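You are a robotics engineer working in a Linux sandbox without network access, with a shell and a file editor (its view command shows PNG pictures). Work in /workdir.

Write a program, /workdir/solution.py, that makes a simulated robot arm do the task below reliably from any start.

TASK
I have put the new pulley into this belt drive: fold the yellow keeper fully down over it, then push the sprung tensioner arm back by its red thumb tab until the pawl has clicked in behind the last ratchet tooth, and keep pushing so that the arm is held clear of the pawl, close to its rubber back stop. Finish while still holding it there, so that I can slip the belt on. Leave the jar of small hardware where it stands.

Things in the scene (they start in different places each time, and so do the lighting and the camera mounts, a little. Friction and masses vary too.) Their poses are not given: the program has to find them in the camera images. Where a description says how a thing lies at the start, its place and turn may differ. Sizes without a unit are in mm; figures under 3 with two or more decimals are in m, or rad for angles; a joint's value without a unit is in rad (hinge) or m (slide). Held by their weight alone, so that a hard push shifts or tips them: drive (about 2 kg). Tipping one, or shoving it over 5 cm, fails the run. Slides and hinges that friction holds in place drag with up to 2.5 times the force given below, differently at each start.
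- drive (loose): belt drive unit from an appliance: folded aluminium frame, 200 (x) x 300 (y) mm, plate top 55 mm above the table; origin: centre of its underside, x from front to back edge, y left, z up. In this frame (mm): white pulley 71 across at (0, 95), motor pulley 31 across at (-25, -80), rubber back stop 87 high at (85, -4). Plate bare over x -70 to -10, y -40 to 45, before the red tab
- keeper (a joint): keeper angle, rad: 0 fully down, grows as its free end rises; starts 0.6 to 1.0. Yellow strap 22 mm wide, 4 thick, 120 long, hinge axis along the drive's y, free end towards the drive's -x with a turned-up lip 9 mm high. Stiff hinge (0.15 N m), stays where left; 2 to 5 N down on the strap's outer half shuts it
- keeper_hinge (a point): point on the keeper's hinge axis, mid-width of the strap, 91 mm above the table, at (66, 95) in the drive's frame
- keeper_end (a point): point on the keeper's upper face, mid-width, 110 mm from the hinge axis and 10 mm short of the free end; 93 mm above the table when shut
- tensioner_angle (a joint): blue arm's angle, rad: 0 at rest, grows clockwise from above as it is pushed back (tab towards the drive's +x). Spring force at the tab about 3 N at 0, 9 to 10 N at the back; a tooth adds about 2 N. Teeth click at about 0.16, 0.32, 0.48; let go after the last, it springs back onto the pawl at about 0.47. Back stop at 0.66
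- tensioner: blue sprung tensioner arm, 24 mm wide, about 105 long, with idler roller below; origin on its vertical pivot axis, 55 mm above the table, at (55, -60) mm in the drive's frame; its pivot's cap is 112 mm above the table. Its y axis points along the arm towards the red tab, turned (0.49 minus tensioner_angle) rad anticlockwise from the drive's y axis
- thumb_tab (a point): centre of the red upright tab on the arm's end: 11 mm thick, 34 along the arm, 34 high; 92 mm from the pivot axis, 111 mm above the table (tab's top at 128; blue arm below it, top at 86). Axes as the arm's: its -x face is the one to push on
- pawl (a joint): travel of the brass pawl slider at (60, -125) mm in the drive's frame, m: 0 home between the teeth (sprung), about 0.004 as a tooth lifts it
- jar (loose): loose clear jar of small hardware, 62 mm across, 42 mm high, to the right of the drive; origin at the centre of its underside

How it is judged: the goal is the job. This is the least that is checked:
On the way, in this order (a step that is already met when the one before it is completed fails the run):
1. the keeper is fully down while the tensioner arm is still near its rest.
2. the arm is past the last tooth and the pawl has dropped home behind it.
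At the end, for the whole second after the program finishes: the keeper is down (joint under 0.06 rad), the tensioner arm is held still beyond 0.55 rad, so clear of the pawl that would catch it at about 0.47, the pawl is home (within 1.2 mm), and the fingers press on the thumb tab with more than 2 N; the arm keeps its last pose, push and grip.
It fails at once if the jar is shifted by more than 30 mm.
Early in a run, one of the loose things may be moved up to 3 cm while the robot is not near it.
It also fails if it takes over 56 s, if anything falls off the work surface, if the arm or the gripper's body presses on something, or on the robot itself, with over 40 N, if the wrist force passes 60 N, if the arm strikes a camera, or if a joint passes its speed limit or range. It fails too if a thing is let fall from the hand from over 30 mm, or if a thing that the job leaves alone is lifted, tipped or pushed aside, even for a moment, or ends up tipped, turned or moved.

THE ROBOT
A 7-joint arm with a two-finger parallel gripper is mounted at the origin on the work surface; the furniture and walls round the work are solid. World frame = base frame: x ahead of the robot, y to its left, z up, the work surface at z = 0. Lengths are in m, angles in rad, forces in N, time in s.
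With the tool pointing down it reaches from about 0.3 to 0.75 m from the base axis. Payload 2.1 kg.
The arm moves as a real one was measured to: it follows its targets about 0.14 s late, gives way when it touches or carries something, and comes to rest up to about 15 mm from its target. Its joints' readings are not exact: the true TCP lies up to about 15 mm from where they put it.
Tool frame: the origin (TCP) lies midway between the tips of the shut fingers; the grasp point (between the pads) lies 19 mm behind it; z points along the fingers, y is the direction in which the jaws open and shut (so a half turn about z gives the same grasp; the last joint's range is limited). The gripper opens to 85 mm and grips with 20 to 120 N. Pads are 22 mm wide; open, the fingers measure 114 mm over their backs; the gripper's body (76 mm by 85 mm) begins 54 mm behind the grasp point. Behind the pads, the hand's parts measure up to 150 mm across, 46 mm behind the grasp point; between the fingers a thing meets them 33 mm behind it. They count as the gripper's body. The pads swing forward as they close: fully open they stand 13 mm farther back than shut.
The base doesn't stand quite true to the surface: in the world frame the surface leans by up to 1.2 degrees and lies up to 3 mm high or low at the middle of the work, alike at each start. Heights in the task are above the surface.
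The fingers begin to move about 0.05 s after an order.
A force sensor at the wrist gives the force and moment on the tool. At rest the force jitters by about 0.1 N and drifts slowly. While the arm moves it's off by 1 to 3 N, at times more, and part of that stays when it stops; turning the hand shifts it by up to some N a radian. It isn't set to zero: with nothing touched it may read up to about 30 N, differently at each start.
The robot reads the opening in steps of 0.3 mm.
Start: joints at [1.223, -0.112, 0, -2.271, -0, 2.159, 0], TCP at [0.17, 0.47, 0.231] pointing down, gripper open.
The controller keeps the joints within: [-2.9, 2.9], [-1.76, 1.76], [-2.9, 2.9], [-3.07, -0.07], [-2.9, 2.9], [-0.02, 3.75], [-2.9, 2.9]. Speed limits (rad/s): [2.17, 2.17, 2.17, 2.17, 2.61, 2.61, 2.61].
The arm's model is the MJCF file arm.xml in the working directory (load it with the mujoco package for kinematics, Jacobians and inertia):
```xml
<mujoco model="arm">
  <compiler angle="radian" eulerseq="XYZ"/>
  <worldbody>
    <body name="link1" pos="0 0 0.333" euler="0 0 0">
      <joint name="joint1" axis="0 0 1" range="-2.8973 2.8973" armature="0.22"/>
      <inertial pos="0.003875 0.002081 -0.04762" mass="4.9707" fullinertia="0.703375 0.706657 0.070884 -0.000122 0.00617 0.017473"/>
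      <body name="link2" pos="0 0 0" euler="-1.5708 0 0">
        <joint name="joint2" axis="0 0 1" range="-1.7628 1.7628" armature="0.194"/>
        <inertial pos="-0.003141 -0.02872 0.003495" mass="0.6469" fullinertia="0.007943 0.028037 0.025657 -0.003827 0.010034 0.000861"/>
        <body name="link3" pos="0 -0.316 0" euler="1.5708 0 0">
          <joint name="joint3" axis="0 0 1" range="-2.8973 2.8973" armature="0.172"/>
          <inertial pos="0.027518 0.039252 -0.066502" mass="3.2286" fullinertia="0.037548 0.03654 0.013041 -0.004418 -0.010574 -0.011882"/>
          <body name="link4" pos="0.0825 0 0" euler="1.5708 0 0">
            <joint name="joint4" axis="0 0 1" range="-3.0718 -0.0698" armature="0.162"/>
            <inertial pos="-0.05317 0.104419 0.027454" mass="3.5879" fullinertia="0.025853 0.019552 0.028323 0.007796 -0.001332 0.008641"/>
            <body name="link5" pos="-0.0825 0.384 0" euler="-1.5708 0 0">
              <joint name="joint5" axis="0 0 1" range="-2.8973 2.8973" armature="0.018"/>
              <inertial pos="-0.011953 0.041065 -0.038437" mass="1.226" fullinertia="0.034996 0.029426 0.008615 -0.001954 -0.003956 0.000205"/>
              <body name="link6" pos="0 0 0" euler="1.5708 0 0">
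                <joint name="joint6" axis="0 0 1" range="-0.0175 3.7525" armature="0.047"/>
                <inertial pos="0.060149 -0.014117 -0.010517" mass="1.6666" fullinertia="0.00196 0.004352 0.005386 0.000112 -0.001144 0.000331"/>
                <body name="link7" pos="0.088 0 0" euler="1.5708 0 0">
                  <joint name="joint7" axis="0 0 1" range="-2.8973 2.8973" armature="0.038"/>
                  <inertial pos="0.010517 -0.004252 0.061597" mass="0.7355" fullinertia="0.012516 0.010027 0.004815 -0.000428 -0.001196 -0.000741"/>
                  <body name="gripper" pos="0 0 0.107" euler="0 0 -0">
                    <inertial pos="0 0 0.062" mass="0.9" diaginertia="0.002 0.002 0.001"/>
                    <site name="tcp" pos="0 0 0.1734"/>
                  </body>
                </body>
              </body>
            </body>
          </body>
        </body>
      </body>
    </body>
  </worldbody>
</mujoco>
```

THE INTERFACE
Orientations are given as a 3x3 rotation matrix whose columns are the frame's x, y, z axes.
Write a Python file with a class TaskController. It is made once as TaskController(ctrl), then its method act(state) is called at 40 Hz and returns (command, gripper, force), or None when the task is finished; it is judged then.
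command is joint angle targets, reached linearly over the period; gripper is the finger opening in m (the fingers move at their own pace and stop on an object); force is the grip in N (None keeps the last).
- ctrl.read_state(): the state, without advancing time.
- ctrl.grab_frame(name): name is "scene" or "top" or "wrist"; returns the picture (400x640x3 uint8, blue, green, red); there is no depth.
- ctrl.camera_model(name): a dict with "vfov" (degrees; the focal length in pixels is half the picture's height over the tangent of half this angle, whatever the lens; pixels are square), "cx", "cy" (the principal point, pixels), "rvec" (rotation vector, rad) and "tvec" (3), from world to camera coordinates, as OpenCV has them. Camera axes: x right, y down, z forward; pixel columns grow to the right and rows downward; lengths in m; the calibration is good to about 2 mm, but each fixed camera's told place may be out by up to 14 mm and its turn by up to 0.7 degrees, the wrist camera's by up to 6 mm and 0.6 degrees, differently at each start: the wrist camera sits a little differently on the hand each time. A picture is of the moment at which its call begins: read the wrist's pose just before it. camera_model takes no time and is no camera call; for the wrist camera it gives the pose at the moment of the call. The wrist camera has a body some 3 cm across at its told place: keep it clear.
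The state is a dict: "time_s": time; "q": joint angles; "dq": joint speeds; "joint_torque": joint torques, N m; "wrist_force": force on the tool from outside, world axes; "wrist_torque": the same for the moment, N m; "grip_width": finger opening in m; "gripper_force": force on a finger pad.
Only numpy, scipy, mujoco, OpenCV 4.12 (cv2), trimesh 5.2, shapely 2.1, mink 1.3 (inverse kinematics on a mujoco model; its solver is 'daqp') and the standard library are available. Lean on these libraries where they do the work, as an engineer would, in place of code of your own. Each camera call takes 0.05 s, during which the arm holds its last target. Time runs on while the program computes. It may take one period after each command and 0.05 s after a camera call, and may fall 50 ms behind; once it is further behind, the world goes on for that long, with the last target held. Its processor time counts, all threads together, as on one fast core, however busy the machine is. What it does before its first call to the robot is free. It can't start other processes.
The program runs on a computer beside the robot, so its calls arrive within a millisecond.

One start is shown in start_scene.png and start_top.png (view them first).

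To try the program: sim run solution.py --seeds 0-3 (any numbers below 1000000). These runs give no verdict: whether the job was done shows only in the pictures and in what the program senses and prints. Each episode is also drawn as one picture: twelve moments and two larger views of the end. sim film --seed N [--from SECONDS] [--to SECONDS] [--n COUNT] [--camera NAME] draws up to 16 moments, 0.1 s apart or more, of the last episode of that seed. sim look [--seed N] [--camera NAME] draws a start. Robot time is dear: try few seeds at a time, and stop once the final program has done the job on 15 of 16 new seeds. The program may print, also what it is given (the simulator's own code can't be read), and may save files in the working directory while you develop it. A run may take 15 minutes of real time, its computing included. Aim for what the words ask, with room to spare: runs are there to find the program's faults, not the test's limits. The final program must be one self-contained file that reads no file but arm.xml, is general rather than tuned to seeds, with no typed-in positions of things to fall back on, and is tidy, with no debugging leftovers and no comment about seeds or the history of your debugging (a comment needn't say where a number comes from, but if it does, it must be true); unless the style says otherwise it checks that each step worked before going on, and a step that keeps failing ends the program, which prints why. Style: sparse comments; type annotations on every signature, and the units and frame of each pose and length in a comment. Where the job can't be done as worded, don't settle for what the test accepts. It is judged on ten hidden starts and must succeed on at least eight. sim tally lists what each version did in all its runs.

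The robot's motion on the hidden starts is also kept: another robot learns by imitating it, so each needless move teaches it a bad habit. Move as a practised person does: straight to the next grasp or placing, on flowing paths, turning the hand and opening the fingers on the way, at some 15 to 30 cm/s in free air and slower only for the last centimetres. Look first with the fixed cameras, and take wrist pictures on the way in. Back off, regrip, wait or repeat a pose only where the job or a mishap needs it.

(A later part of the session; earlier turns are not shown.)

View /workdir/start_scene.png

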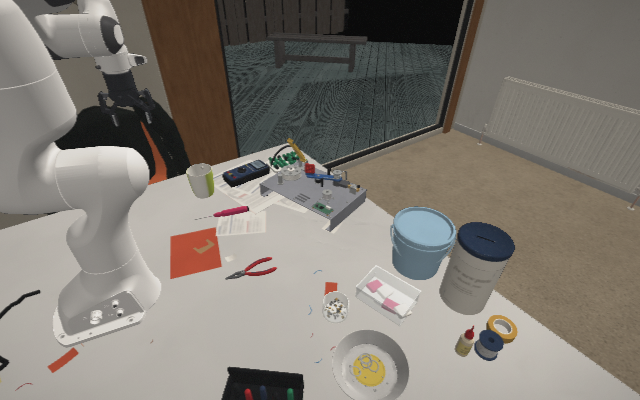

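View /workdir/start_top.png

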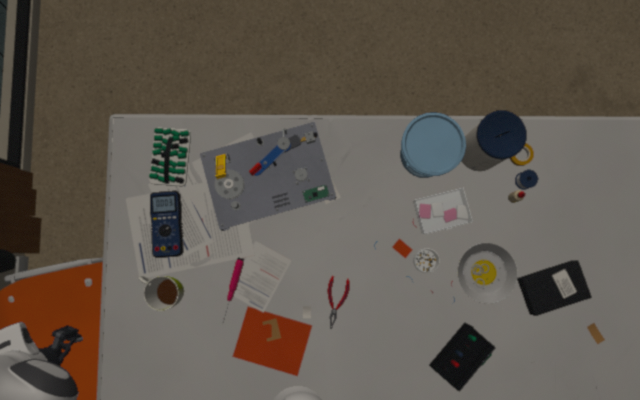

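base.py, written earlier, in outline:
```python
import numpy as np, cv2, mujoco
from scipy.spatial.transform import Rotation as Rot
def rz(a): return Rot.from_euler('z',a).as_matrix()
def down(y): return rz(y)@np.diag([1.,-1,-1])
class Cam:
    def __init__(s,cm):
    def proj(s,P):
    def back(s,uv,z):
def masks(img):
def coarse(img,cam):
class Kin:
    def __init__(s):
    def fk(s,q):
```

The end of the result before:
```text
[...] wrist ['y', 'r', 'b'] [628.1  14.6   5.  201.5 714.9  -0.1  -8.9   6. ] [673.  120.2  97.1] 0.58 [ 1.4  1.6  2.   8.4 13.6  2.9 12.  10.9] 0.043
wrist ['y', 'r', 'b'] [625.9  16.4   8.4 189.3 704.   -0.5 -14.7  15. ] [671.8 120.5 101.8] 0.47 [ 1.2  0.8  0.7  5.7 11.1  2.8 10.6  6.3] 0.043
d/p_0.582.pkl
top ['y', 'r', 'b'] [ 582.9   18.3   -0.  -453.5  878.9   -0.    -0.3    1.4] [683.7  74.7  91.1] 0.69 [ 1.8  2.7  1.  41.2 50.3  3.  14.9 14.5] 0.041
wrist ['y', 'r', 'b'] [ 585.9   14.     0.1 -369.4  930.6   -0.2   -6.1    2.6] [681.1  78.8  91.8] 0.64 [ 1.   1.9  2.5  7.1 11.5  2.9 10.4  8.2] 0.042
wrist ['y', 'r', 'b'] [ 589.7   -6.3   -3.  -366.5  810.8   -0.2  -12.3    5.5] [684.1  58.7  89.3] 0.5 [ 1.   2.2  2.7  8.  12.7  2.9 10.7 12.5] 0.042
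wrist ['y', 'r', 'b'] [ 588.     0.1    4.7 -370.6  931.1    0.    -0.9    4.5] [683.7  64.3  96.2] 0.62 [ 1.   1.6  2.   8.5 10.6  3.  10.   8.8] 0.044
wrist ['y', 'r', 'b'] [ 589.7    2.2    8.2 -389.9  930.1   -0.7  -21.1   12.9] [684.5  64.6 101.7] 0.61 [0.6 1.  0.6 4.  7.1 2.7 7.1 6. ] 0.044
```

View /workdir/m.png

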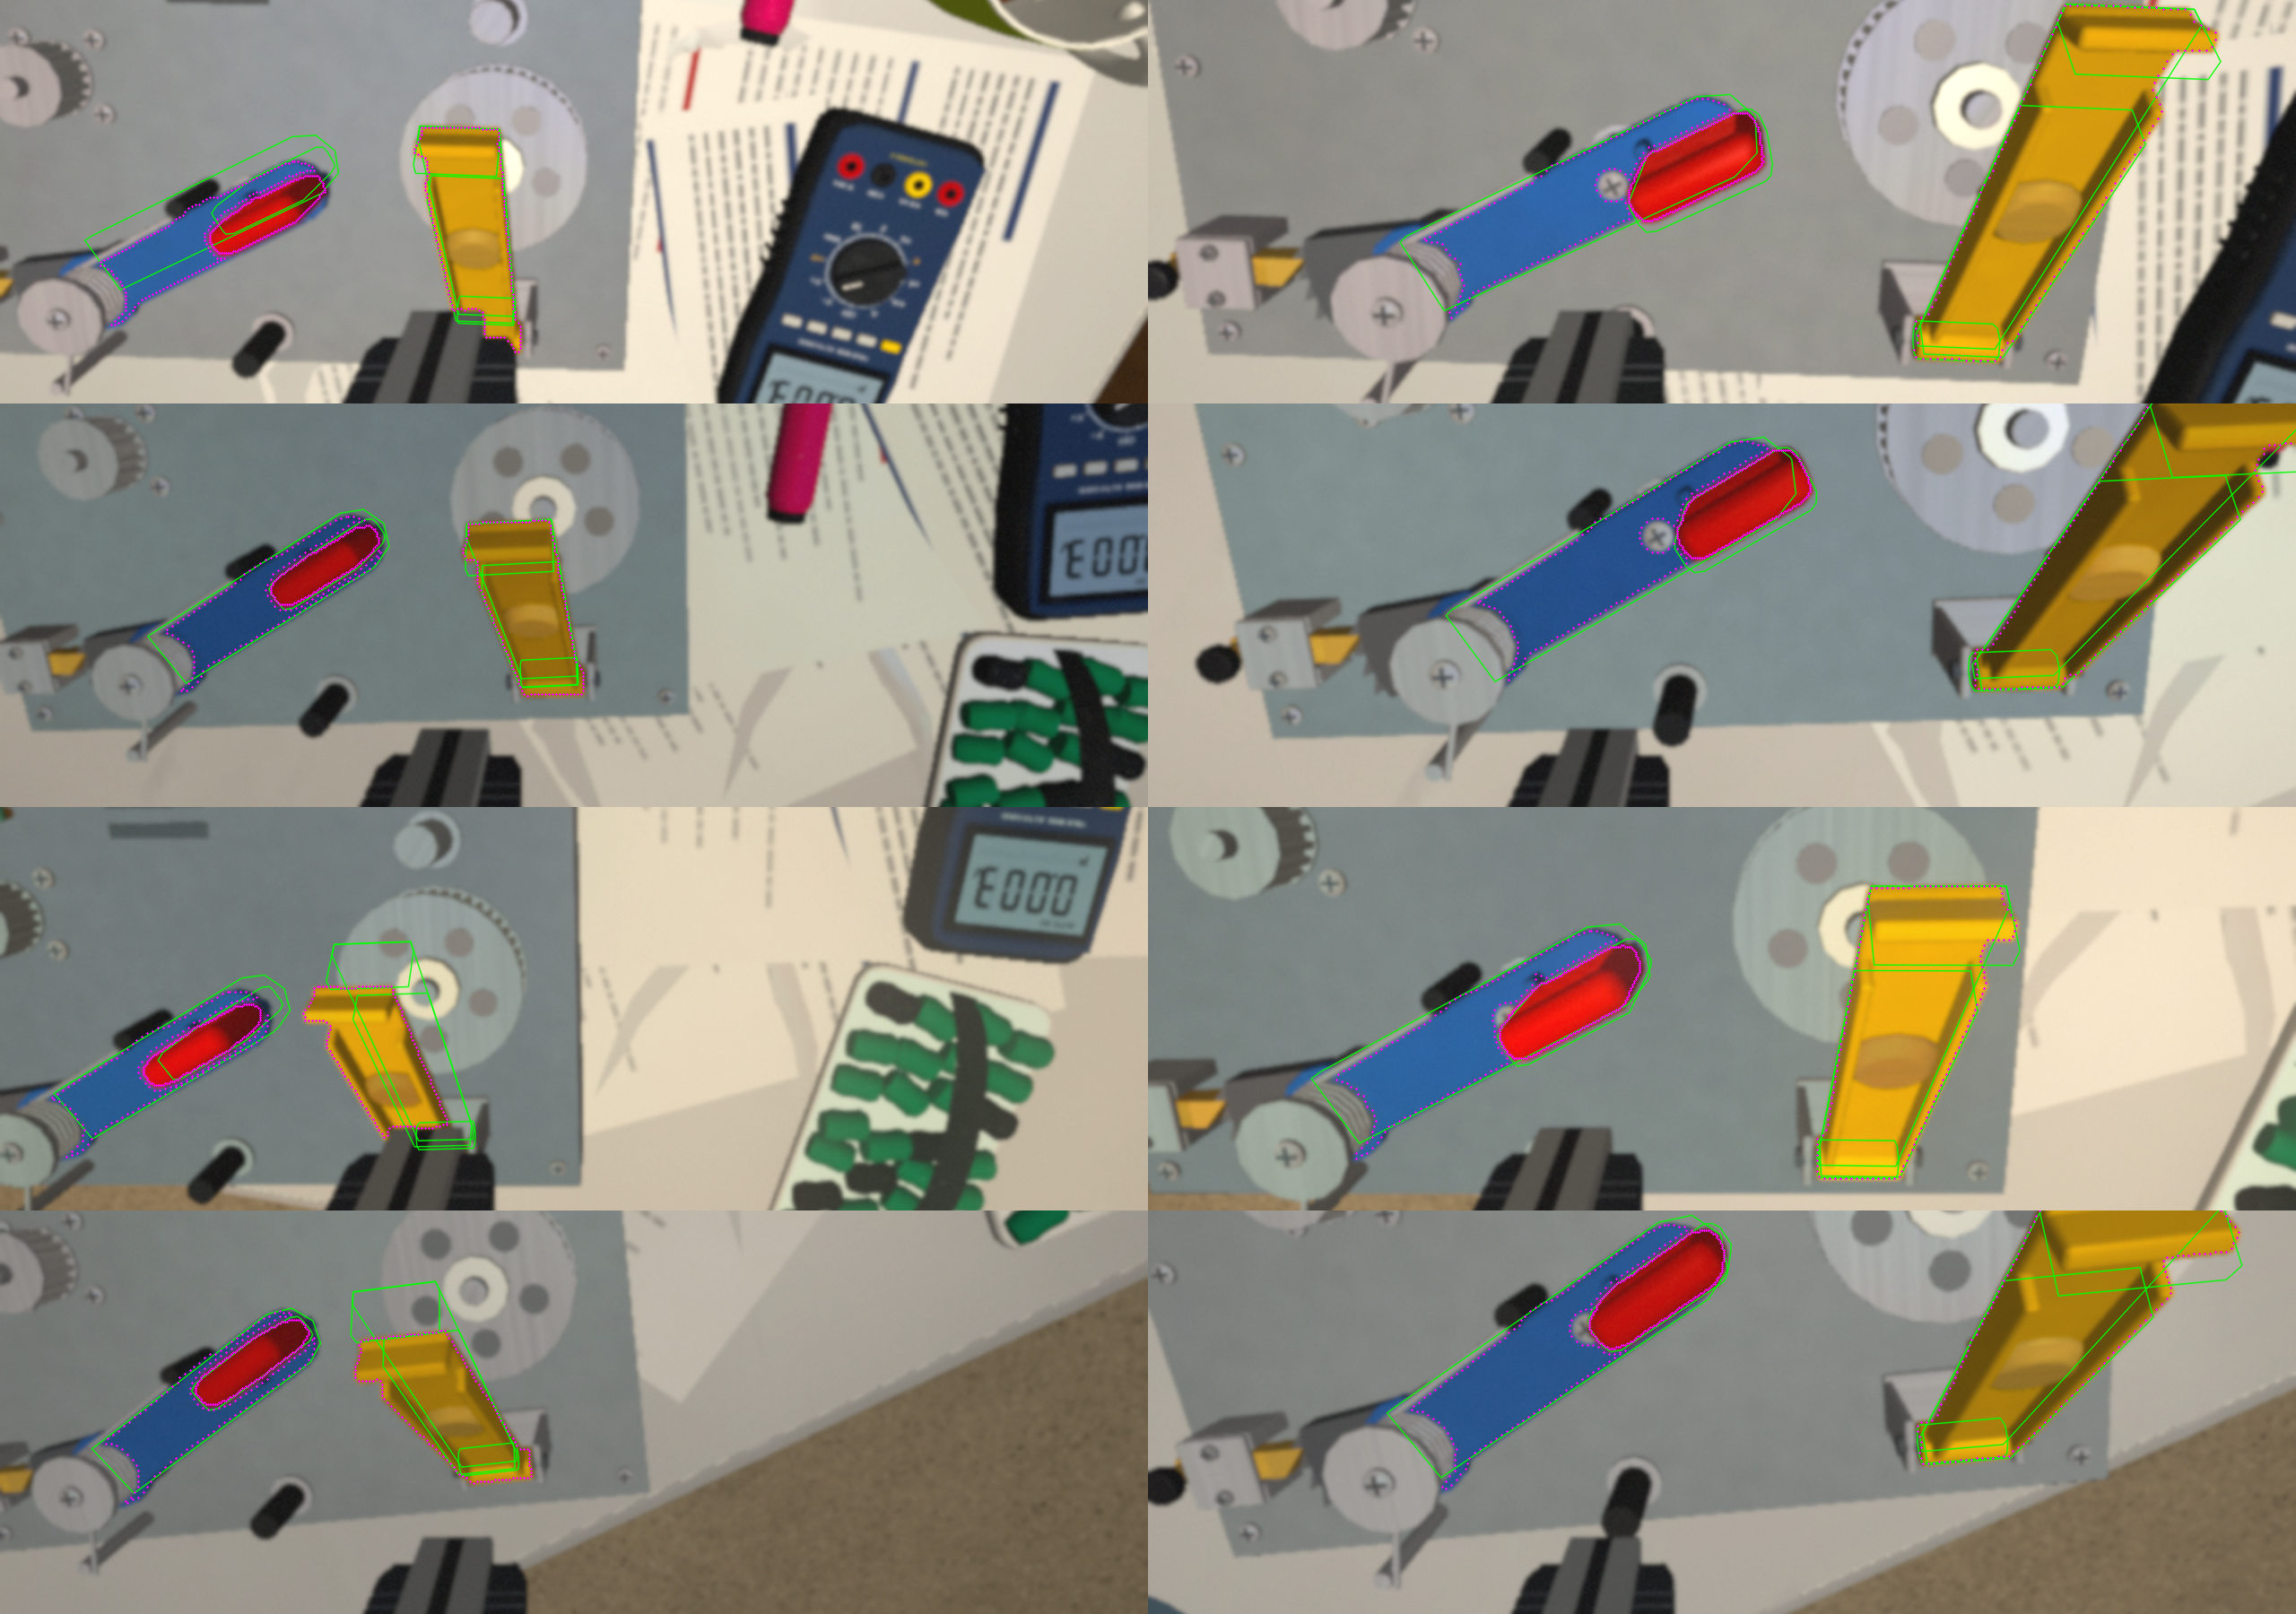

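```bash
cd /workdir; cat > vis.py <<'E'
from base import *
import itertools
from scipy.ndimage import map_coordinates
def box(x,y,z): return np.array(list(itertools.product(x,y,z)))*1e-3
def rbox(x,y,z,r):
    return np.vstack([box((x[0]+a,x[1]-a),(y[0]+b,y[1]-b),(z[0]+c,z[1]-c)) for a,b,c in ((0,r,r),(r,0,r),(r,r,0),(.42*r,)*3)])
def shapes(g):
    return {'y':[box((-g[9],0),(-11,11),(-2,2)),box((-g[0],-g[1]),(-g[12],g[12]),(-2,g[2])),box((-g[10],-g[11]),(-11,11),(2,g[3])),
            np.vstack([box((-g[4],g[4]),(-11,11),(-.4*g[4],.4*g[4])),box((-.4*g[4],.4*g[4]),(-11,11),(-g[4],g[4]))])],
       'r':[rbox((-g[14],g[14]),(92-g[15],92+g[15]),(g[5],73),g[6])],
       'b':[np.vstack([box((-g[13],g[13]),(0,g[7]),(g[8],31)),box((-8.5,8.5),(g[7]+8.5,),(g[8],31)),box((0,),(g[7]+12,),(g[8],31))])],
       'p':[box((-100,100),(-150,150),(55,))]}
G=np.array([95,5,7,11,5,35,3,93,28.,120,121,117,11,12,5.5,17])
SH=shapes(G)
HINGE=np.array([.066,.095,.091]); PIVOT=np.array([.055,-.06,.055])
def frames(x):
    R=Rot.from_euler('ZYX',[x[3],x[6],x[7]]).as_matrix()
    K=(R@Rot.from_euler('y',x[4]).as_matrix(),x[:3]+R@HINGE); A=(R@rz(.49-x[5]),x[:3]+R@PIVOT)
    return {'y':K,'r':A,'b':A,'p':(R,x[:3])}
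def project(x,cam,SH):
    F=frames(x); return {k:[cam.proj(P@F[k][0].T+F[k][1]) for P in SH[k]] for k in SH}
def hand(img):
    m=np.zeros((400,640),np.uint8); cv2.fillPoly(m,[np.array([[210,262],[305,262],[310,340],[450,380],[450,399],[0,399],[0,380],[160,335]])],1)
    return cv2.dilate(m&(img.max(2)<62).astype(np.uint8),np.ones((9,9),np.uint8))
def outlines(img,cam,x,hid):
    M=masks(img); pr=project(x,cam,SH); out={}; sh=[]
    for k in M:
        H=cv2.convexHull(np.vstack(pr[k]).astype(np.float32)); c=H[:,0].mean(0)
        cs,_=cv2.findContours(M[k].astype(np.uint8),cv2.RETR_EXTERNAL,cv2.CHAIN_APPROX_NONE)
        A=cv2.contourArea(H)
        cs=[q[:,0] for q in cs if .2*A<cv2.contourArea(q)<2*A]
        if not cs: continue
        q=min(cs,key=lambda q:np.linalg.norm(q.mean(0)-c))
        bad=hid.copy()
        if k=='b':
            bad|=cv2.dilate(M['r'].astype(np.uint8),np.ones((7,7),np.uint8))
            q=q[np.linalg.norm(np.array([cam.back(p,.086) for p in q])[:,:2]-frames(x)['b'][1][:2],axis=1)>0]
        q=q[(q>1).all(1)&(q<[638,398]).all(1)&(bad[q[:,1],q[:,0]]==0)]
        out[k]=q[::max(1,len(q)//120)].astype(float)
    return out
def plate(img,cam,x,hid,W=8):
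    V=project(x,cam,SH)['p'][0][[0,1,3,2]]; im=cv2.GaussianBlur(img,(0,0),.8).astype(np.float32); out=[]
    for a,b in zip(V,np.roll(V,-1,0)):
        P=a+np.linspace(.03,.97,50)[:,None]*(b-a); P=P[(P>W+2).all(1)&(P<[638-W,398-W]).all(1)]
        P=P[hid[P[:,1].astype(int),P[:,0].astype(int)]==0]
        if not len(P): continue
        n=np.array([(b-a)[1],-(b-a)[0]]); n/=np.linalg.norm(n); n*=np.sign(n@(a-V.mean(0)))
        s=np.arange(-W,W+.1,.5); S=(P[:,None]+s[None,:,None]*n).astype(np.float32)
        pf=cv2.remap(im,S[...,0],S[...,1],cv2.INTER_LINEAR); g=np.linalg.norm(pf[:,4:]-pf[:,:-4],axis=2)
        j=g.argmax(1); out.append((P+(s[2:-2][j]-.5)[:,None]*n)[g.max(1)>10])
    return np.vstack(out)
def assign(pts,polys):
    best=np.full(len(pts),np.inf); ia=np.zeros(len(pts),int); ib=ia.copy(); o=0
    for P in polys:
        h=cv2.convexHull(P.astype(np.float32),returnPoints=False)[:,0]; h2=np.roll(h,-1)
        e=P[h2]-P[h]; n=np.c_[e[:,1],-e[:,0]]/(np.linalg.norm(e,axis=1)[:,None]+1e-9)
        D=pts@n.T-(P[h]*n).sum(1); j=D.argmax(1); d=D.max(1); m=d<best
        best[m]=d[m]; ia[m]=o+h[j[m]]; ib[m]=o+h2[j[m]]; o+=len(P)
    return ia,ib
def resid(pr,obs,asg):
    r=[]
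    for k in obs:
        V=np.vstack(pr[k]); a,b=V[asg[k][0]],V[asg[k][1]]; e=b-a; d=obs[k]-a
        r.append((d[:,0]*e[:,1]-d[:,1]*e[:,0])/(np.linalg.norm(e,axis=1)+1e-9)+.5)
    return np.concatenate(r)
def fit(obs,cam,x0,sig,x,scs,SH=SH):
    x=x.copy()
    for sc in scs:
        pr=project(x,cam,SH); asg={k:assign(obs[k],pr[k]) for k in obs}; r=resid(pr,obs,asg)
        J=np.stack([(resid(project(x+1e-5*e,cam,SH),obs,asg)-r)/1e-5 for e in np.eye(8)],1)
        w=1/(1+(r/sc)**2)/(9*sc)
        s=sig*np.array([1,1,.1,1,.3,1,.1,.1]) if sc>8 else sig
        H=J.T@(J*w[:,None])+np.diag(s**-2.); x-=np.linalg.solve(H,J.T@(w*r)+(x-x0)/s**2)
    return x,r,np.sqrt(np.diag(np.linalg.inv(H)))
def draw(img,cam,x,obs,SH=SH):
    im=cv2.resize(cv2.convertScaleAbs(img,alpha=1.4),None,fx=2,fy=2)
    for k,ps in project(x,cam,SH).items():
        for P in ps: cv2.polylines(im,[cv2.convexHull(((P*2+.5)*16).astype(np.int32))],True,(0,255,0),1,cv2.LINE_AA,4)
    for k in obs:
        for p in obs[k]: cv2.circle(im,tuple((p*2+.5).astype(int)),1,(255,0,255),-1)
    return im
if __name__=='__main__':
    import pickle,glob,time
    np.set_printoptions(suppress=True,linewidth=200,precision=1)
    ims=[];D=[]
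    for f in sorted(glob.glob('d/p_*.pkl')):
        (o,a),fr,log=pickle.load(open(f,'rb')); x=np.array([*o,0,a,.8,0,0,0]); print(f)
        for i in (2,3,4,5,7):
            n,st,cm,img=fr[i]; cam=Cam(cm); t=time.time(); hid=hand(img)*(n=='wrist'); obs=outlines(img,cam,x,hid)
            x0=x.copy(); x0[[2,5,6,7]]=0; sig=np.array([.03,.03,.015 if n=='wrist' else .001,.2,.3,.003,.015,.015])
            x,r,sd=fit(obs,cam,x0,sig,x,(60,40,30,20,12,8,5,3,2,1.5))
            for W in (10,4):
                obs['p']=plate(img,cam,x,hid,W); x,r,sd=fit(obs,cam,x0,sig,x,(4,2,1,1) if W>5 else (1,1,1))
            print(n,list(obs),x*1e3,(frames(x)['y'][1]*1e3),(np.abs(r)<1.2).mean().round(2),sd*1e3,round(time.time()-t,3))
            if n=='wrist': D.append((obs,cam,x))
            if i in(4,7): ims.append(draw(img,cam,x,obs)[200:650])
    cv2.imwrite('m.png',np.vstack([np.hstack(ims[i:i+2]) for i in (0,2,4,6)])[:,:])
    from scipy.optimize import least_squares
    X=np.array([d[2] for d in D]); g=np.r_[G,0,0]
    def R(v,asgs=None):
        g=v[:18]; S=shapes(g); out=[]; A=[]
        for i,(obs,cam,_) in enumerate(D):
            x=v[18+8*i:26+8*i]; pr=project(x,cam,S)
            o={k:cam.c+(p-cam.c)*(1+g[17]*1e-2+g[16]*1e-2*(((p-cam.c)/cam.f)**2).sum(1,keepdims=True)) for k,p in obs.items()}
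            a=asgs[i] if asgs else {k:assign(o[k],pr[k]) for k in o}; A.append(a)
            out+= [resid(pr,o,a),x[5:]/[.001,.01,.01]]
        return np.r_[np.concatenate(out),(g-np.r_[G,0,0])/3],A
    v=np.r_[g,X.ravel()]
    for it in range(10):
        r,A=R(v); J=np.stack([(R(v+1e-5*e,A)[0]-r)/1e-5 for e in np.eye(len(v))],1); w=1/(1+(r/.7)**2); v-=np.linalg.solve(J.T@(J*w[:,None]),J.T@(w*r))
    print(v[:18],(np.abs(r)<1.2).mean()); print(v[18:].reshape(-1,8)*1e3)
E
python vis.py
```

View /workdir/m.png

```text
d/p_0.459.pkl
top ['y', 'r', 'b', 'p'] [460.1  68.   -0.1 328.8 662.9   0.1   2.    0. ] [492.  179.3  90.8] 0.94 [ 1.   1.   1.   7.3 33.2  3.  13.1 11. ] 0.095
wrist ['y', 'r', 'b', 'p'] [491.1  77.    9.7 325.5 639.   -0.2 -21.9  19.3] [521.9 185.8 103.9] 0.66 [ 0.5  0.5  1.1  2.9 10.   2.7  6.4  4.5] 0.088
wrist ['y', 'r', 'b', 'p'] [491.2  76.5   9.2 325.5 641.3   0.  -24.2  16.7] [521.7 185.5 103.3] 0.65 [0.4 0.4 0.8 2.5 8.1 2.6 5.3 3.5] 0.087
wrist ['y', 'r', 'b', 'p'] [491.8  75.6   9.5 323.2 635.4   0.  -22.9   9.3] [522.5 185.2 102.8] 0.63 [0.4 0.2 0.5 2.3 8.6 2.6 4.9 2.6] 0.074
wrist ['y', 'r', 'b', 'p'] [491.6  75.5   8.5 324.1 650.4  -0.5 -34.4   6.6] [521.1 185.  102.3] 0.48 [0.4 0.2 0.4 3.  6.2 2.7 3.9 2.2] 0.084
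d/p_0.489.pkl
top ['y', 'r', 'b', 'p'] [490.2  -0.   -0.1  29.8 849.2  -0.    1.1   3.2] [553.5  96.6  91.2] 0.92 [ 1.   0.9  1.   7.6 30.1  3.  13.2 10.7] 0.072
wrist ['y', 'r', 'b', 'p'] [507.4  13.6   3.7  26.5 840.6  -1.3 -15.9  27.7] [569.5 107.7  98.4] 0.76 [0.4 0.4 0.7 2.4 7.8 2.6 5.7 2.5] 0.082
wrist ['y', 'r', 'b', 'p'] [507.6  12.7   3.8  25.9 843.7  -1.2 -19.6  25.9] [569.4 106.9  98.5] 0.76 [0.4 0.4 0.7 2.9 7.  2.6 5.  2.7] 0.107
wrist ['y', 'r', 'b', 'p'] [508.5  12.    3.9  23.5 839.2  -1.  -19.1  18.9] [570.5 106.8  97.9] 0.62 [0.4 0.3 0.6 2.9 7.8 2.7 5.  2.7] 0.078
wrist ['y', 'r', 'b', 'p'] [508.5  11.2   4.3  26.4 848.3  -0.7 -26.4  17.7] [569.5 106.2  98.7] 0.5 [0.4 0.2 0.3 2.9 5.8 2.7 4.  2.1] 0.077
d/p_0.579.pkl
top ['y', 'r', 'b', 'p'] [579.7  42.6  -0.3 196.6 725.    0.    7.    8.4] [626.6 148.   91. ] 0.94 [ 1.1  1.   1.   8.  31.5  3.  13.  10.4] 0.081
wrist ['y', 'r', 'b', 'p'] [627.9  18.5   8.7 202.  723.8  -1.2 -22.6  26.6] [671.9 121.9 103.6] 0.67 [0.6 0.9 1.  3.2 9.  2.6 6.3 5.7] 0.094
wrist ['y', 'r', 'b', 'p'] [627.6  17.4   8.2 201.8 724.1  -1.2 -22.8  23.7] [671.5 121.2 102.9] 0.68 [0.5 0.7 0.8 3.1 7.3 2.6 5.3 4.4] 0.088
wrist ['y', 'r', 'b', 'p'] [628.3  16.2   8.4 202.6 723.4  -0.4 -21.9  14.9] [672.1 120.8 102.3] 0.72 [0.4 0.3 0.6 2.3 8.3 2.6 5.4 2.3] 0.073
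wrist ['y', 'r', 'b', 'p'] [627.9  16.1   7.2 202.3 734.   -1.4 -32.4  10.9] [670.7 120.8 101.3] 0.6 [0.4 0.3 0.5 2.8 5.8 2.7 4.2 2.2] 0.077
d/p_0.582.pkl
top ['y', 'r', 'b', 'p'] [ 581.3   17.6   -0.1 -391.8  944.     0.1    2.9    1.6] [678.7  79.9  90.9] 0.88 [ 1.   0.9  1.   7.9 27.2  3.  13.  11. ] 0.088
wrist ['y', 'r', 'b', 'p'] [ 586.7   20.5    8.9 -379.8  923.1   -1.7   -7.9   24.2] [681.7  82.4 102.7] 0.75 [0.5 0.5 1.1 3.1 7.6 2.6 6.3 2.9] 0.098
wrist ['y', 'r', 'b', 'p'] [ 589.4    3.     8.1 -378.8  926.2   -1.1   -9.7   22.6] [684.3  65.2 101.9] 0.75 [0.5 0.4 0.9 2.9 6.8 2.6 5.3 3.2] 0.08
wrist ['y', 'r', 'b', 'p'] [ 589.5    1.9    8.3 -379.1  928.8   -1.1  -11.2   17. ] [684.4  64.6 101.6] 0.8 [0.5 0.4 0.7 3.2 7.5 2.7 5.4 2.3] 0.065
wrist ['y', 'r', 'b', 'p'] [ 589.9    2.1    7.7 -382.6  934.2   -1.6  -20.6   14. ] [684.4  65.1 101.4] 0.65 [0.4 0.3 0.4 2.7 5.1 2.5 4.  2.1] 0.072
[102.9   5.1   7.4  14.5   5.7  41.8   4.6  92.8  31.4 123.6 123.6 123.7  10.2  11.1   5.5  17.5   0.3  -2.1] 0.8187480535658673
[[ 492.9   78.1    3.3  325.8  657.5   -7.8  -17.9   19.7]
 [ 492.5   77.     4.   325.8  655.    -8.9  -16.2   16. ]
 [ 493.6   76.4    3.3  324.3  660.1  -10.9  -20.     9.4]
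 [ 492.3   75.8    4.6  324.2  646.4  -17.8  -15.     7.3]
 [ 509.8   13.8   -3.3   28.2  858.2   -2.1  -16.9   28.8]
 [ 509.4   12.7   -2.    27.7  856.7   -3.2  -16.8   27.6]
 [ 510.5   12.    -2.7   25.8  843.7  -16.5  -10.7   18.4]
 [ 509.4   11.2   -0.2   26.5  843.4  -17.1  -11.6   18.1]
 [ 628.8   21.9    3.3  200.1  721.9  -18.5  -12.1   41.6]
 [ 628.6   19.5    3.6  200.4  726.6  -14.5  -14.8   31.3]
 [ 630.1   16.5    2.1  203.8  736.5   -9.5  -15.8   16.4]
 [ 628.5   15.5    4.2  203.7  733.5  -15.   -15.5    7.4]
 [ 588.9   19.7    2.1 -377.2  932.9   -6.5   -5.4   26.3]
 [ 591.1    2.1    2.4 -377.3  931.2   -7.3   -5.1   23.2]
 [ 591.4    0.9    1.9 -377.3  932.9   -9.1   -5.1   17.4]
 [ 590.5    1.7    4.  -380.   923.3  -16.5   -2.6   13.1]]
```

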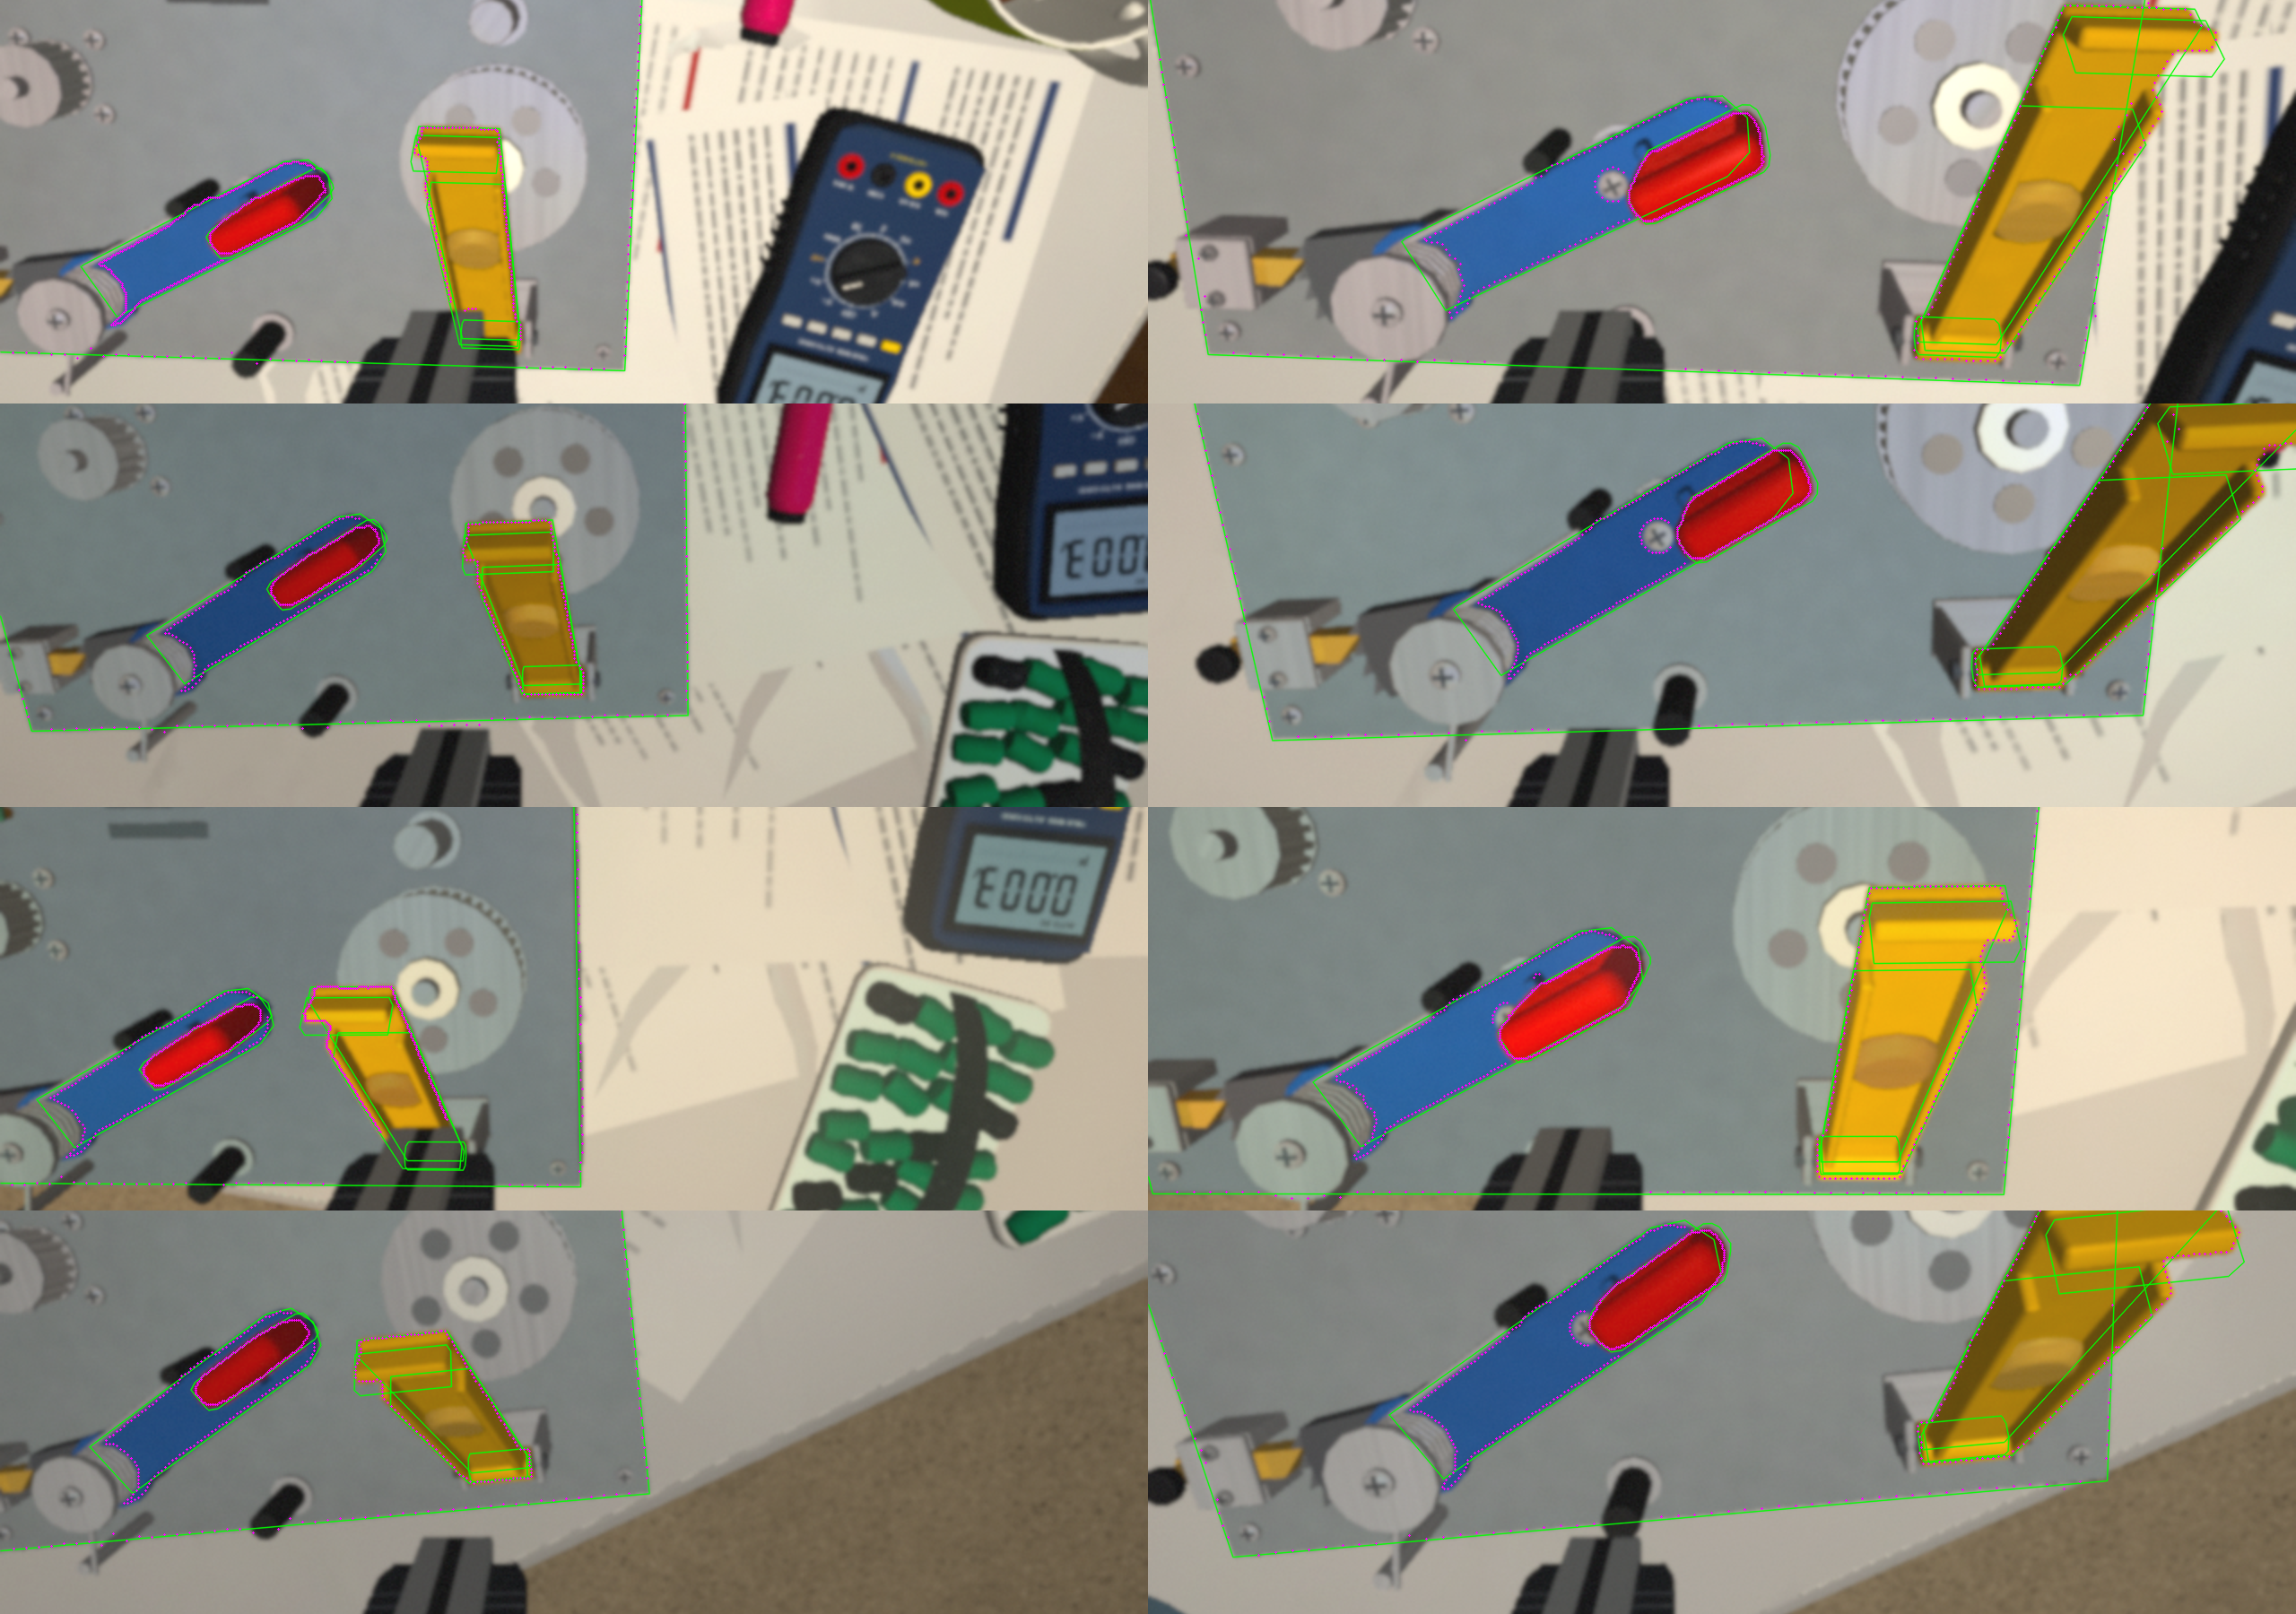

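```bash
cd /workdir; python - <<'E'
s=open('vis.py').read()
a=s.index('def shapes'); b=s.index('SH=shapes(G)')
s=s[:a]+'''def shapes(g):
    return {'y':[box((-g[9],0),(-11,11),(-2,2)),box((-g[0],-5),(-11,11),(-2,g[2])),np.vstack([box((-g[9],-g[9]+4),(-11,11),(0,)),box((-g[10],-g[11]),(-11,11),(g[3],))]),
            np.vstack([box((-g[4],g[4]),(-11,11),(-.4*g[4],.4*g[4])),box((-.4*g[4],.4*g[4]),(-11,11),(-g[4],g[4]))])],
       'r':[rbox((-g[14],g[14]),(92-g[15],92+g[15]),(g[5],g[1]),g[6])],
       'b':[np.vstack([box((-g[12],g[13]),(0,g[7]),(g[8],31)),box((-8.5,8.5),(g[7]+8.5,),(g[8],31)),box((0,),(g[7]+12,),(g[8],31))])],
       'p':[box((-100,100),(-150,150),(55,))]}
G=np.array([102,73,7,11,5.7,39,4,93,29.,120,126,122,11,12,5.5,17])
'''+s[b:]
s=s.replace("x[5:]/[.001,.01,.01]","x[5:]/[.0001,.01,.01]").replace("(g-np.r_[G,0,0])/3]","(g-np.r_[G,0,0])/np.r_[[1]*16,K1,K2]]").replace("import itertools","import itertools,sys\nK1,K2=map(float,sys.argv[1:3])")
s=s.replace("for i in (2,3,4,5,7):","for i in (2,3,4,5,7,8):")
open('vis.py','w').write(s)
E
python vis.py 3 3 | tail -45 ; python vis.py 3 .001 | tail -17; python vis.py .001 .001 | tail -17
```

```text
d/p_0.459.pkl
top ['y', 'r', 'b', 'p'] [460.   67.9  -0.1 329.4 662.5   0.1   1.5   0.5] [491.9 179.2  90.8] 0.96 [ 1.   1.   1.   7.3 33.6  3.  12.9 11. ] 0.066
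wrist ['y', 'r', 'b', 'p'] [491.   76.4  10.3 324.  638.8  -1.6 -21.2  14.2] [521.9 185.6 104.1] 0.76 [0.5 0.5 1.  2.8 8.9 2.6 5.8 4.6] 0.065
wrist ['y', 'r', 'b', 'p'] [490.9  76.    9.9 324.1 637.6  -2.1 -21.5  13.4] [521.7 185.3 103.5] 0.73 [0.4 0.4 0.7 2.5 7.6 2.5 5.  3.6] 0.066
wrist ['y', 'r', 'b', 'p'] [491.8  75.6   9.5 323.7 643.8  -1.9 -26.7  10.9] [522.1 184.9 103.2] 0.76 [0.3 0.2 0.5 2.2 7.8 2.6 4.4 2.5] 0.085
wrist ['y', 'r', 'b', 'p'] [491.2  75.2   9.1 324.6 645.2  -1.5 -29.   10. ] [521.2 184.6 102.9] 0.67 [0.4 0.2 0.4 2.7 5.8 2.7 3.7 2.2] 0.095
top ['y', 'r', 'b', 'p'] [ 349.9 -115.2   -0.  1169.6  484.7   -0.2   -9.4   -3.2] [287.7 -18.   91.3] 0.07 [  2.5   3.2   1.   31.3 295.9   3.   14.8  14.7] 0.073
d/p_0.489.pkl
top ['y', 'r', 'b', 'p'] [490.1   0.   -0.1  30.  852.   -0.1   0.5   4.4] [553.3  96.6  91.3] 0.94 [ 1.1  0.9  1.   7.6 30.5  3.  13.  10.7] 0.076
wrist ['y', 'r', 'b', 'p'] [507.3  13.5   3.6  27.1 842.2  -1.7 -15.5  26.2] [569.3 107.8  98.1] 0.82 [0.4 0.4 0.7 2.4 7.3 2.5 5.4 2.6] 0.085
wrist ['y', 'r', 'b', 'p'] [507.4  12.5   4.1  26.8 842.   -1.8 -17.2  24.6] [569.2 106.9  98.6] 0.84 [0.4 0.4 0.7 2.8 6.5 2.5 4.8 2.7] 0.085
wrist ['y', 'r', 'b', 'p'] [508.2  12.    4.2  24.6 843.1  -1.7 -19.9  21.9] [570.  106.6  98.5] 0.73 [0.4 0.3 0.6 2.8 7.1 2.7 4.6 2.7] 0.071
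wrist ['y', 'r', 'b', 'p'] [507.8  11.2   4.8  25.7 846.4  -1.7 -22.3  21.5] [569.3 105.8  99.3] 0.68 [0.4 0.2 0.3 2.5 5.1 2.6 3.6 2.2] 0.084
top ['y', 'r', 'b', 'p'] [ 394.3  -32.5   -0.  1045.7  639.8   -0.1   -2.9   -1.5] [344.9  72.1  91. ] 0.09 [  2.    2.    1.   19.4 293.4   3.   15.   15. ] 0.091
d/p_0.579.pkl
top ['y', 'r', 'b', 'p'] [579.7  42.6  -0.3 196.8 728.   -0.1   5.2   8.8] [626.5 147.9  91.2] 0.96 [ 1.1  1.   1.   7.9 31.2  3.  12.8 10.4] 0.092
wrist ['y', 'r', 'b', 'p'] [627.9  17.2   8.9 201.8 721.5  -1.9 -19.4  19.2] [672.1 121.5 102.9] 0.77 [0.6 0.7 1.  2.9 8.4 2.6 5.9 5.1] 0.079
wrist ['y', 'r', 'b', 'p'] [627.3  16.9   8.5 200.7 718.5  -1.9 -18.8  21.2] [671.7 120.9 102.7] 0.76 [0.5 0.7 0.8 3.  7.  2.6 5.2 4.4] 0.079
wrist ['y', 'r', 'b', 'p'] [628.1  16.1   8.4 202.8 726.6  -2.1 -22.8  14.6] [671.8 120.7 102.3] 0.81 [0.4 0.3 0.6 2.3 7.6 2.5 5.1 2.2] 0.086
wrist ['y', 'r', 'b', 'p'] [626.8  15.1   9.1 201.6 727.4  -2.  -24.2   7.8] [670.4 120.2 102.4] 0.72 [0.4 0.3 0.5 2.6 5.4 2.6 3.8 2.3] 0.093
top ['y', 'r', 'b', 'p'] [602.6  32.9  -0.2 198.9 584.1  -0.1   0.9   0.7] [648.6 139.1  90.8] 0.67 [  1.2   1.2   1.   10.3 295.    3.   13.8  14.2] 0.052
d/p_0.582.pkl
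top ['y', 'r', 'b', 'p'] [ 581.2   17.6   -0.1 -391.1  941.1   -0.     2.6    2.1] [678.6  80.   91. ] 0.91 [ 1.   0.9  1.   7.8 27.7  3.  12.9 11.1] 0.065
wrist ['y', 'r', 'b', 'p'] [ 586.3   20.4    9.2 -378.1  923.8   -1.7   -6.4   23. ] [681.4  82.6 102.7] 0.82 [0.5 0.5 1.1 2.9 7.2 2.5 5.9 2.9] 0.053
wrist ['y', 'r', 'b', 'p'] [ 589.     3.     8.9 -377.9  923.8   -1.3   -6.5   20.8] [684.1  65.4 102.3] 0.83 [0.5 0.5 0.9 2.8 6.3 2.6 5.  3.3] 0.056
wrist ['y', 'r', 'b', 'p'] [ 589.3    2.     8.5 -378.8  928.    -1.6   -9.7   17.2] [684.3  64.7 101.8] 0.89 [0.5 0.4 0.7 3.  7.1 2.6 5.3 2.2] 0.072
wrist ['y', 'r', 'b', 'p'] [ 588.8    2.1    9.  -381.6  926.5   -2.4  -11.6   13.4] [684.  65. 102.] 0.72 [0.4 0.3 0.4 2.4 4.9 2.5 3.8 2.4] 0.059
top ['y', 'r', 'p'] [ 503.8  -29.5   -0.  -495.2  915.3   -0.    -1.2    0.7] [606.8  22.8  91.1] 0.14 [  2.2   2.7   1.   24.5 300.    3.   15.   15. ] 0.075
[105.3  73.2   6.4   9.2   5.7  42.7   4.5  92.3  30.1 123.9 124.7 124.2  10.8  11.4   5.5  17.5   0.4  -3.7] 0.8362597402597403
[[ 494.6   78.6   -2.4  325.2  656.6  -10.2  -16.    17.1]
 [ 493.8   77.3   -1.   325.3  652.   -12.3  -12.7   13.9]
 [ 495.1   76.9   -2.3  324.1  655.7  -12.6  -16.8   10.1]
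 [ 493.    76.3    1.2  322.9  638.9  -23.3  -10.4    6.5]
 [ 511.6   13.9   -9.2   28.3  854.    -5.9  -13.1   29.2]
 [ 510.9   12.5   -7.2   27.1  851.8   -7.1  -13.3   26.7]
 [ 512.3   11.9   -8.3   25.   839.2  -19.1   -9.1   18.3]
 [ 509.7   11.9   -2.6   27.2  841.5  -18.4   -7.5   22.6]
 [ 631.8   19.    -4.1  204.2  733.5  -11.   -13.6   25.6]
 [ 630.    19.7   -1.6  199.5  725.4  -15.1  -12.3   32.8]
 [ 631.7   16.7   -3.5  203.6  734.3  -12.7  -13.    15.2]
 [ 629.4   15.4    0.7  202.1  730.4  -16.9  -12.6    5.1]
 [ 590.5   18.9   -3.7 -377.8  932.6   -7.3   -5.3   26.8]
 [ 592.2    1.3   -2.1 -377.7  932.4   -6.1   -4.8   23.4]
 [ 592.9    0.1   -3.8 -378.5  929.1  -12.2   -4.5   16.6]
 [ 590.9    2.2    2.  -377.9  926.3  -13.4   -0.9   19.6]]
[102.   72.1   6.2   9.1   5.5  41.1   4.5  92.5  29.4 120.3 120.6 120.3  11.   11.2   5.5  17.4   0.3  -0. ] 0.8316883116883117
[[ 490.8   76.8   10.9  325.4  633.8   -7.3  -17.2   17.4]
 [ 490.6   76.2   10.5  325.6  629.1   -9.5  -14.5   14.9]
 [ 491.7   75.6   10.   323.7  635.4   -8.7  -20.8    9.8]
 [ 490.4   75.3   10.4  323.9  622.9  -16.1  -14.4    7.7]
 [ 507.2   13.8    4.3   28.1  841.7   -2.4  -14.7   28.1]
 [ 507.3   12.8    4.6   27.9  839.5   -3.5  -15.    26.9]
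 [ 508.4   12.1    4.1   25.3  829.   -13.5  -11.9   19.5]
 [ 507.3   11.7    5.8   27.1  829.4  -13.8  -10.    21.7]
 [ 627.5   18.3    9.4  204.6  714.7   -8.4  -14.4   27.1]
 [ 626.5   19.4    9.9  199.7  703.5  -13.4  -11.8   35.4]
 [ 627.9   16.1    9.2  203.8  716.7   -9.5  -15.2   14.7]
 [ 626.8   15.2    9.5  203.4  714.4  -12.9  -15.3    6.5]
 [ 586.6   21.     9.3 -377.2  919.3   -5.9   -2.9   27.7]
 [ 589.1    3.4    9.1 -376.7  920.7   -4.    -4.1   24.6]
 [ 589.3    2.     8.8 -377.6  919.4   -7.6   -4.1   17.3]
 [ 588.6    2.9   10.  -378.4  914.7  -10.6   -1.3   16.8]]
[102.1  72.2   6.2   9.1   5.5  41.2   4.5  92.5  29.5 120.4 120.4 120.8  11.   11.2   5.5  17.4   0.   -0. ] 0.833038961038961
[[ 490.9   76.9   10.5  325.7  634.5   -7.4  -17.3   18.2]
 [ 490.7   76.3   10.2  326.   629.8   -9.8  -14.5   15.4]
 [ 491.8   75.7    9.7  323.9  636.5   -9.   -21.3   10.5]
 [ 490.5   75.4   10.1  323.8  622.2  -17.3  -14.     7.7]
 [ 507.3   13.8    4.    28.5  840.1   -4.   -13.6   28.9]
 [ 507.4   12.8    4.2   28.   838.7   -4.8  -14.5   27.5]
 [ 508.6   12.1    3.8   25.1  829.5  -14.1  -12.4   19.7]
 [ 507.4   11.7    5.5   26.7  828.8  -15.1  -10.    21.1]
 [ 627.7   18.5    9.1  205.   715.2   -8.8  -14.4   27.7]
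 [ 626.6   19.5    9.6  200.2  704.5  -13.6  -12.1   35.6]
 [ 627.9   16.2    8.9  204.   716.8  -10.2  -15.    15.3]
 [ 626.9   15.2    9.3  203.4  714.6  -13.6  -15.3    6.5]
 [ 586.8   20.9    8.9 -377.2  919.2   -6.8   -3.2   28.1]
 [ 589.3    3.3    8.7 -376.8  920.1   -5.2   -4.    25.1]
 [ 589.5    1.9    8.4 -377.6  919.5   -8.4   -4.3   17.6]
 [ 588.8    2.9    9.7 -378.5  914.7  -11.5   -1.4   17. ]]
```

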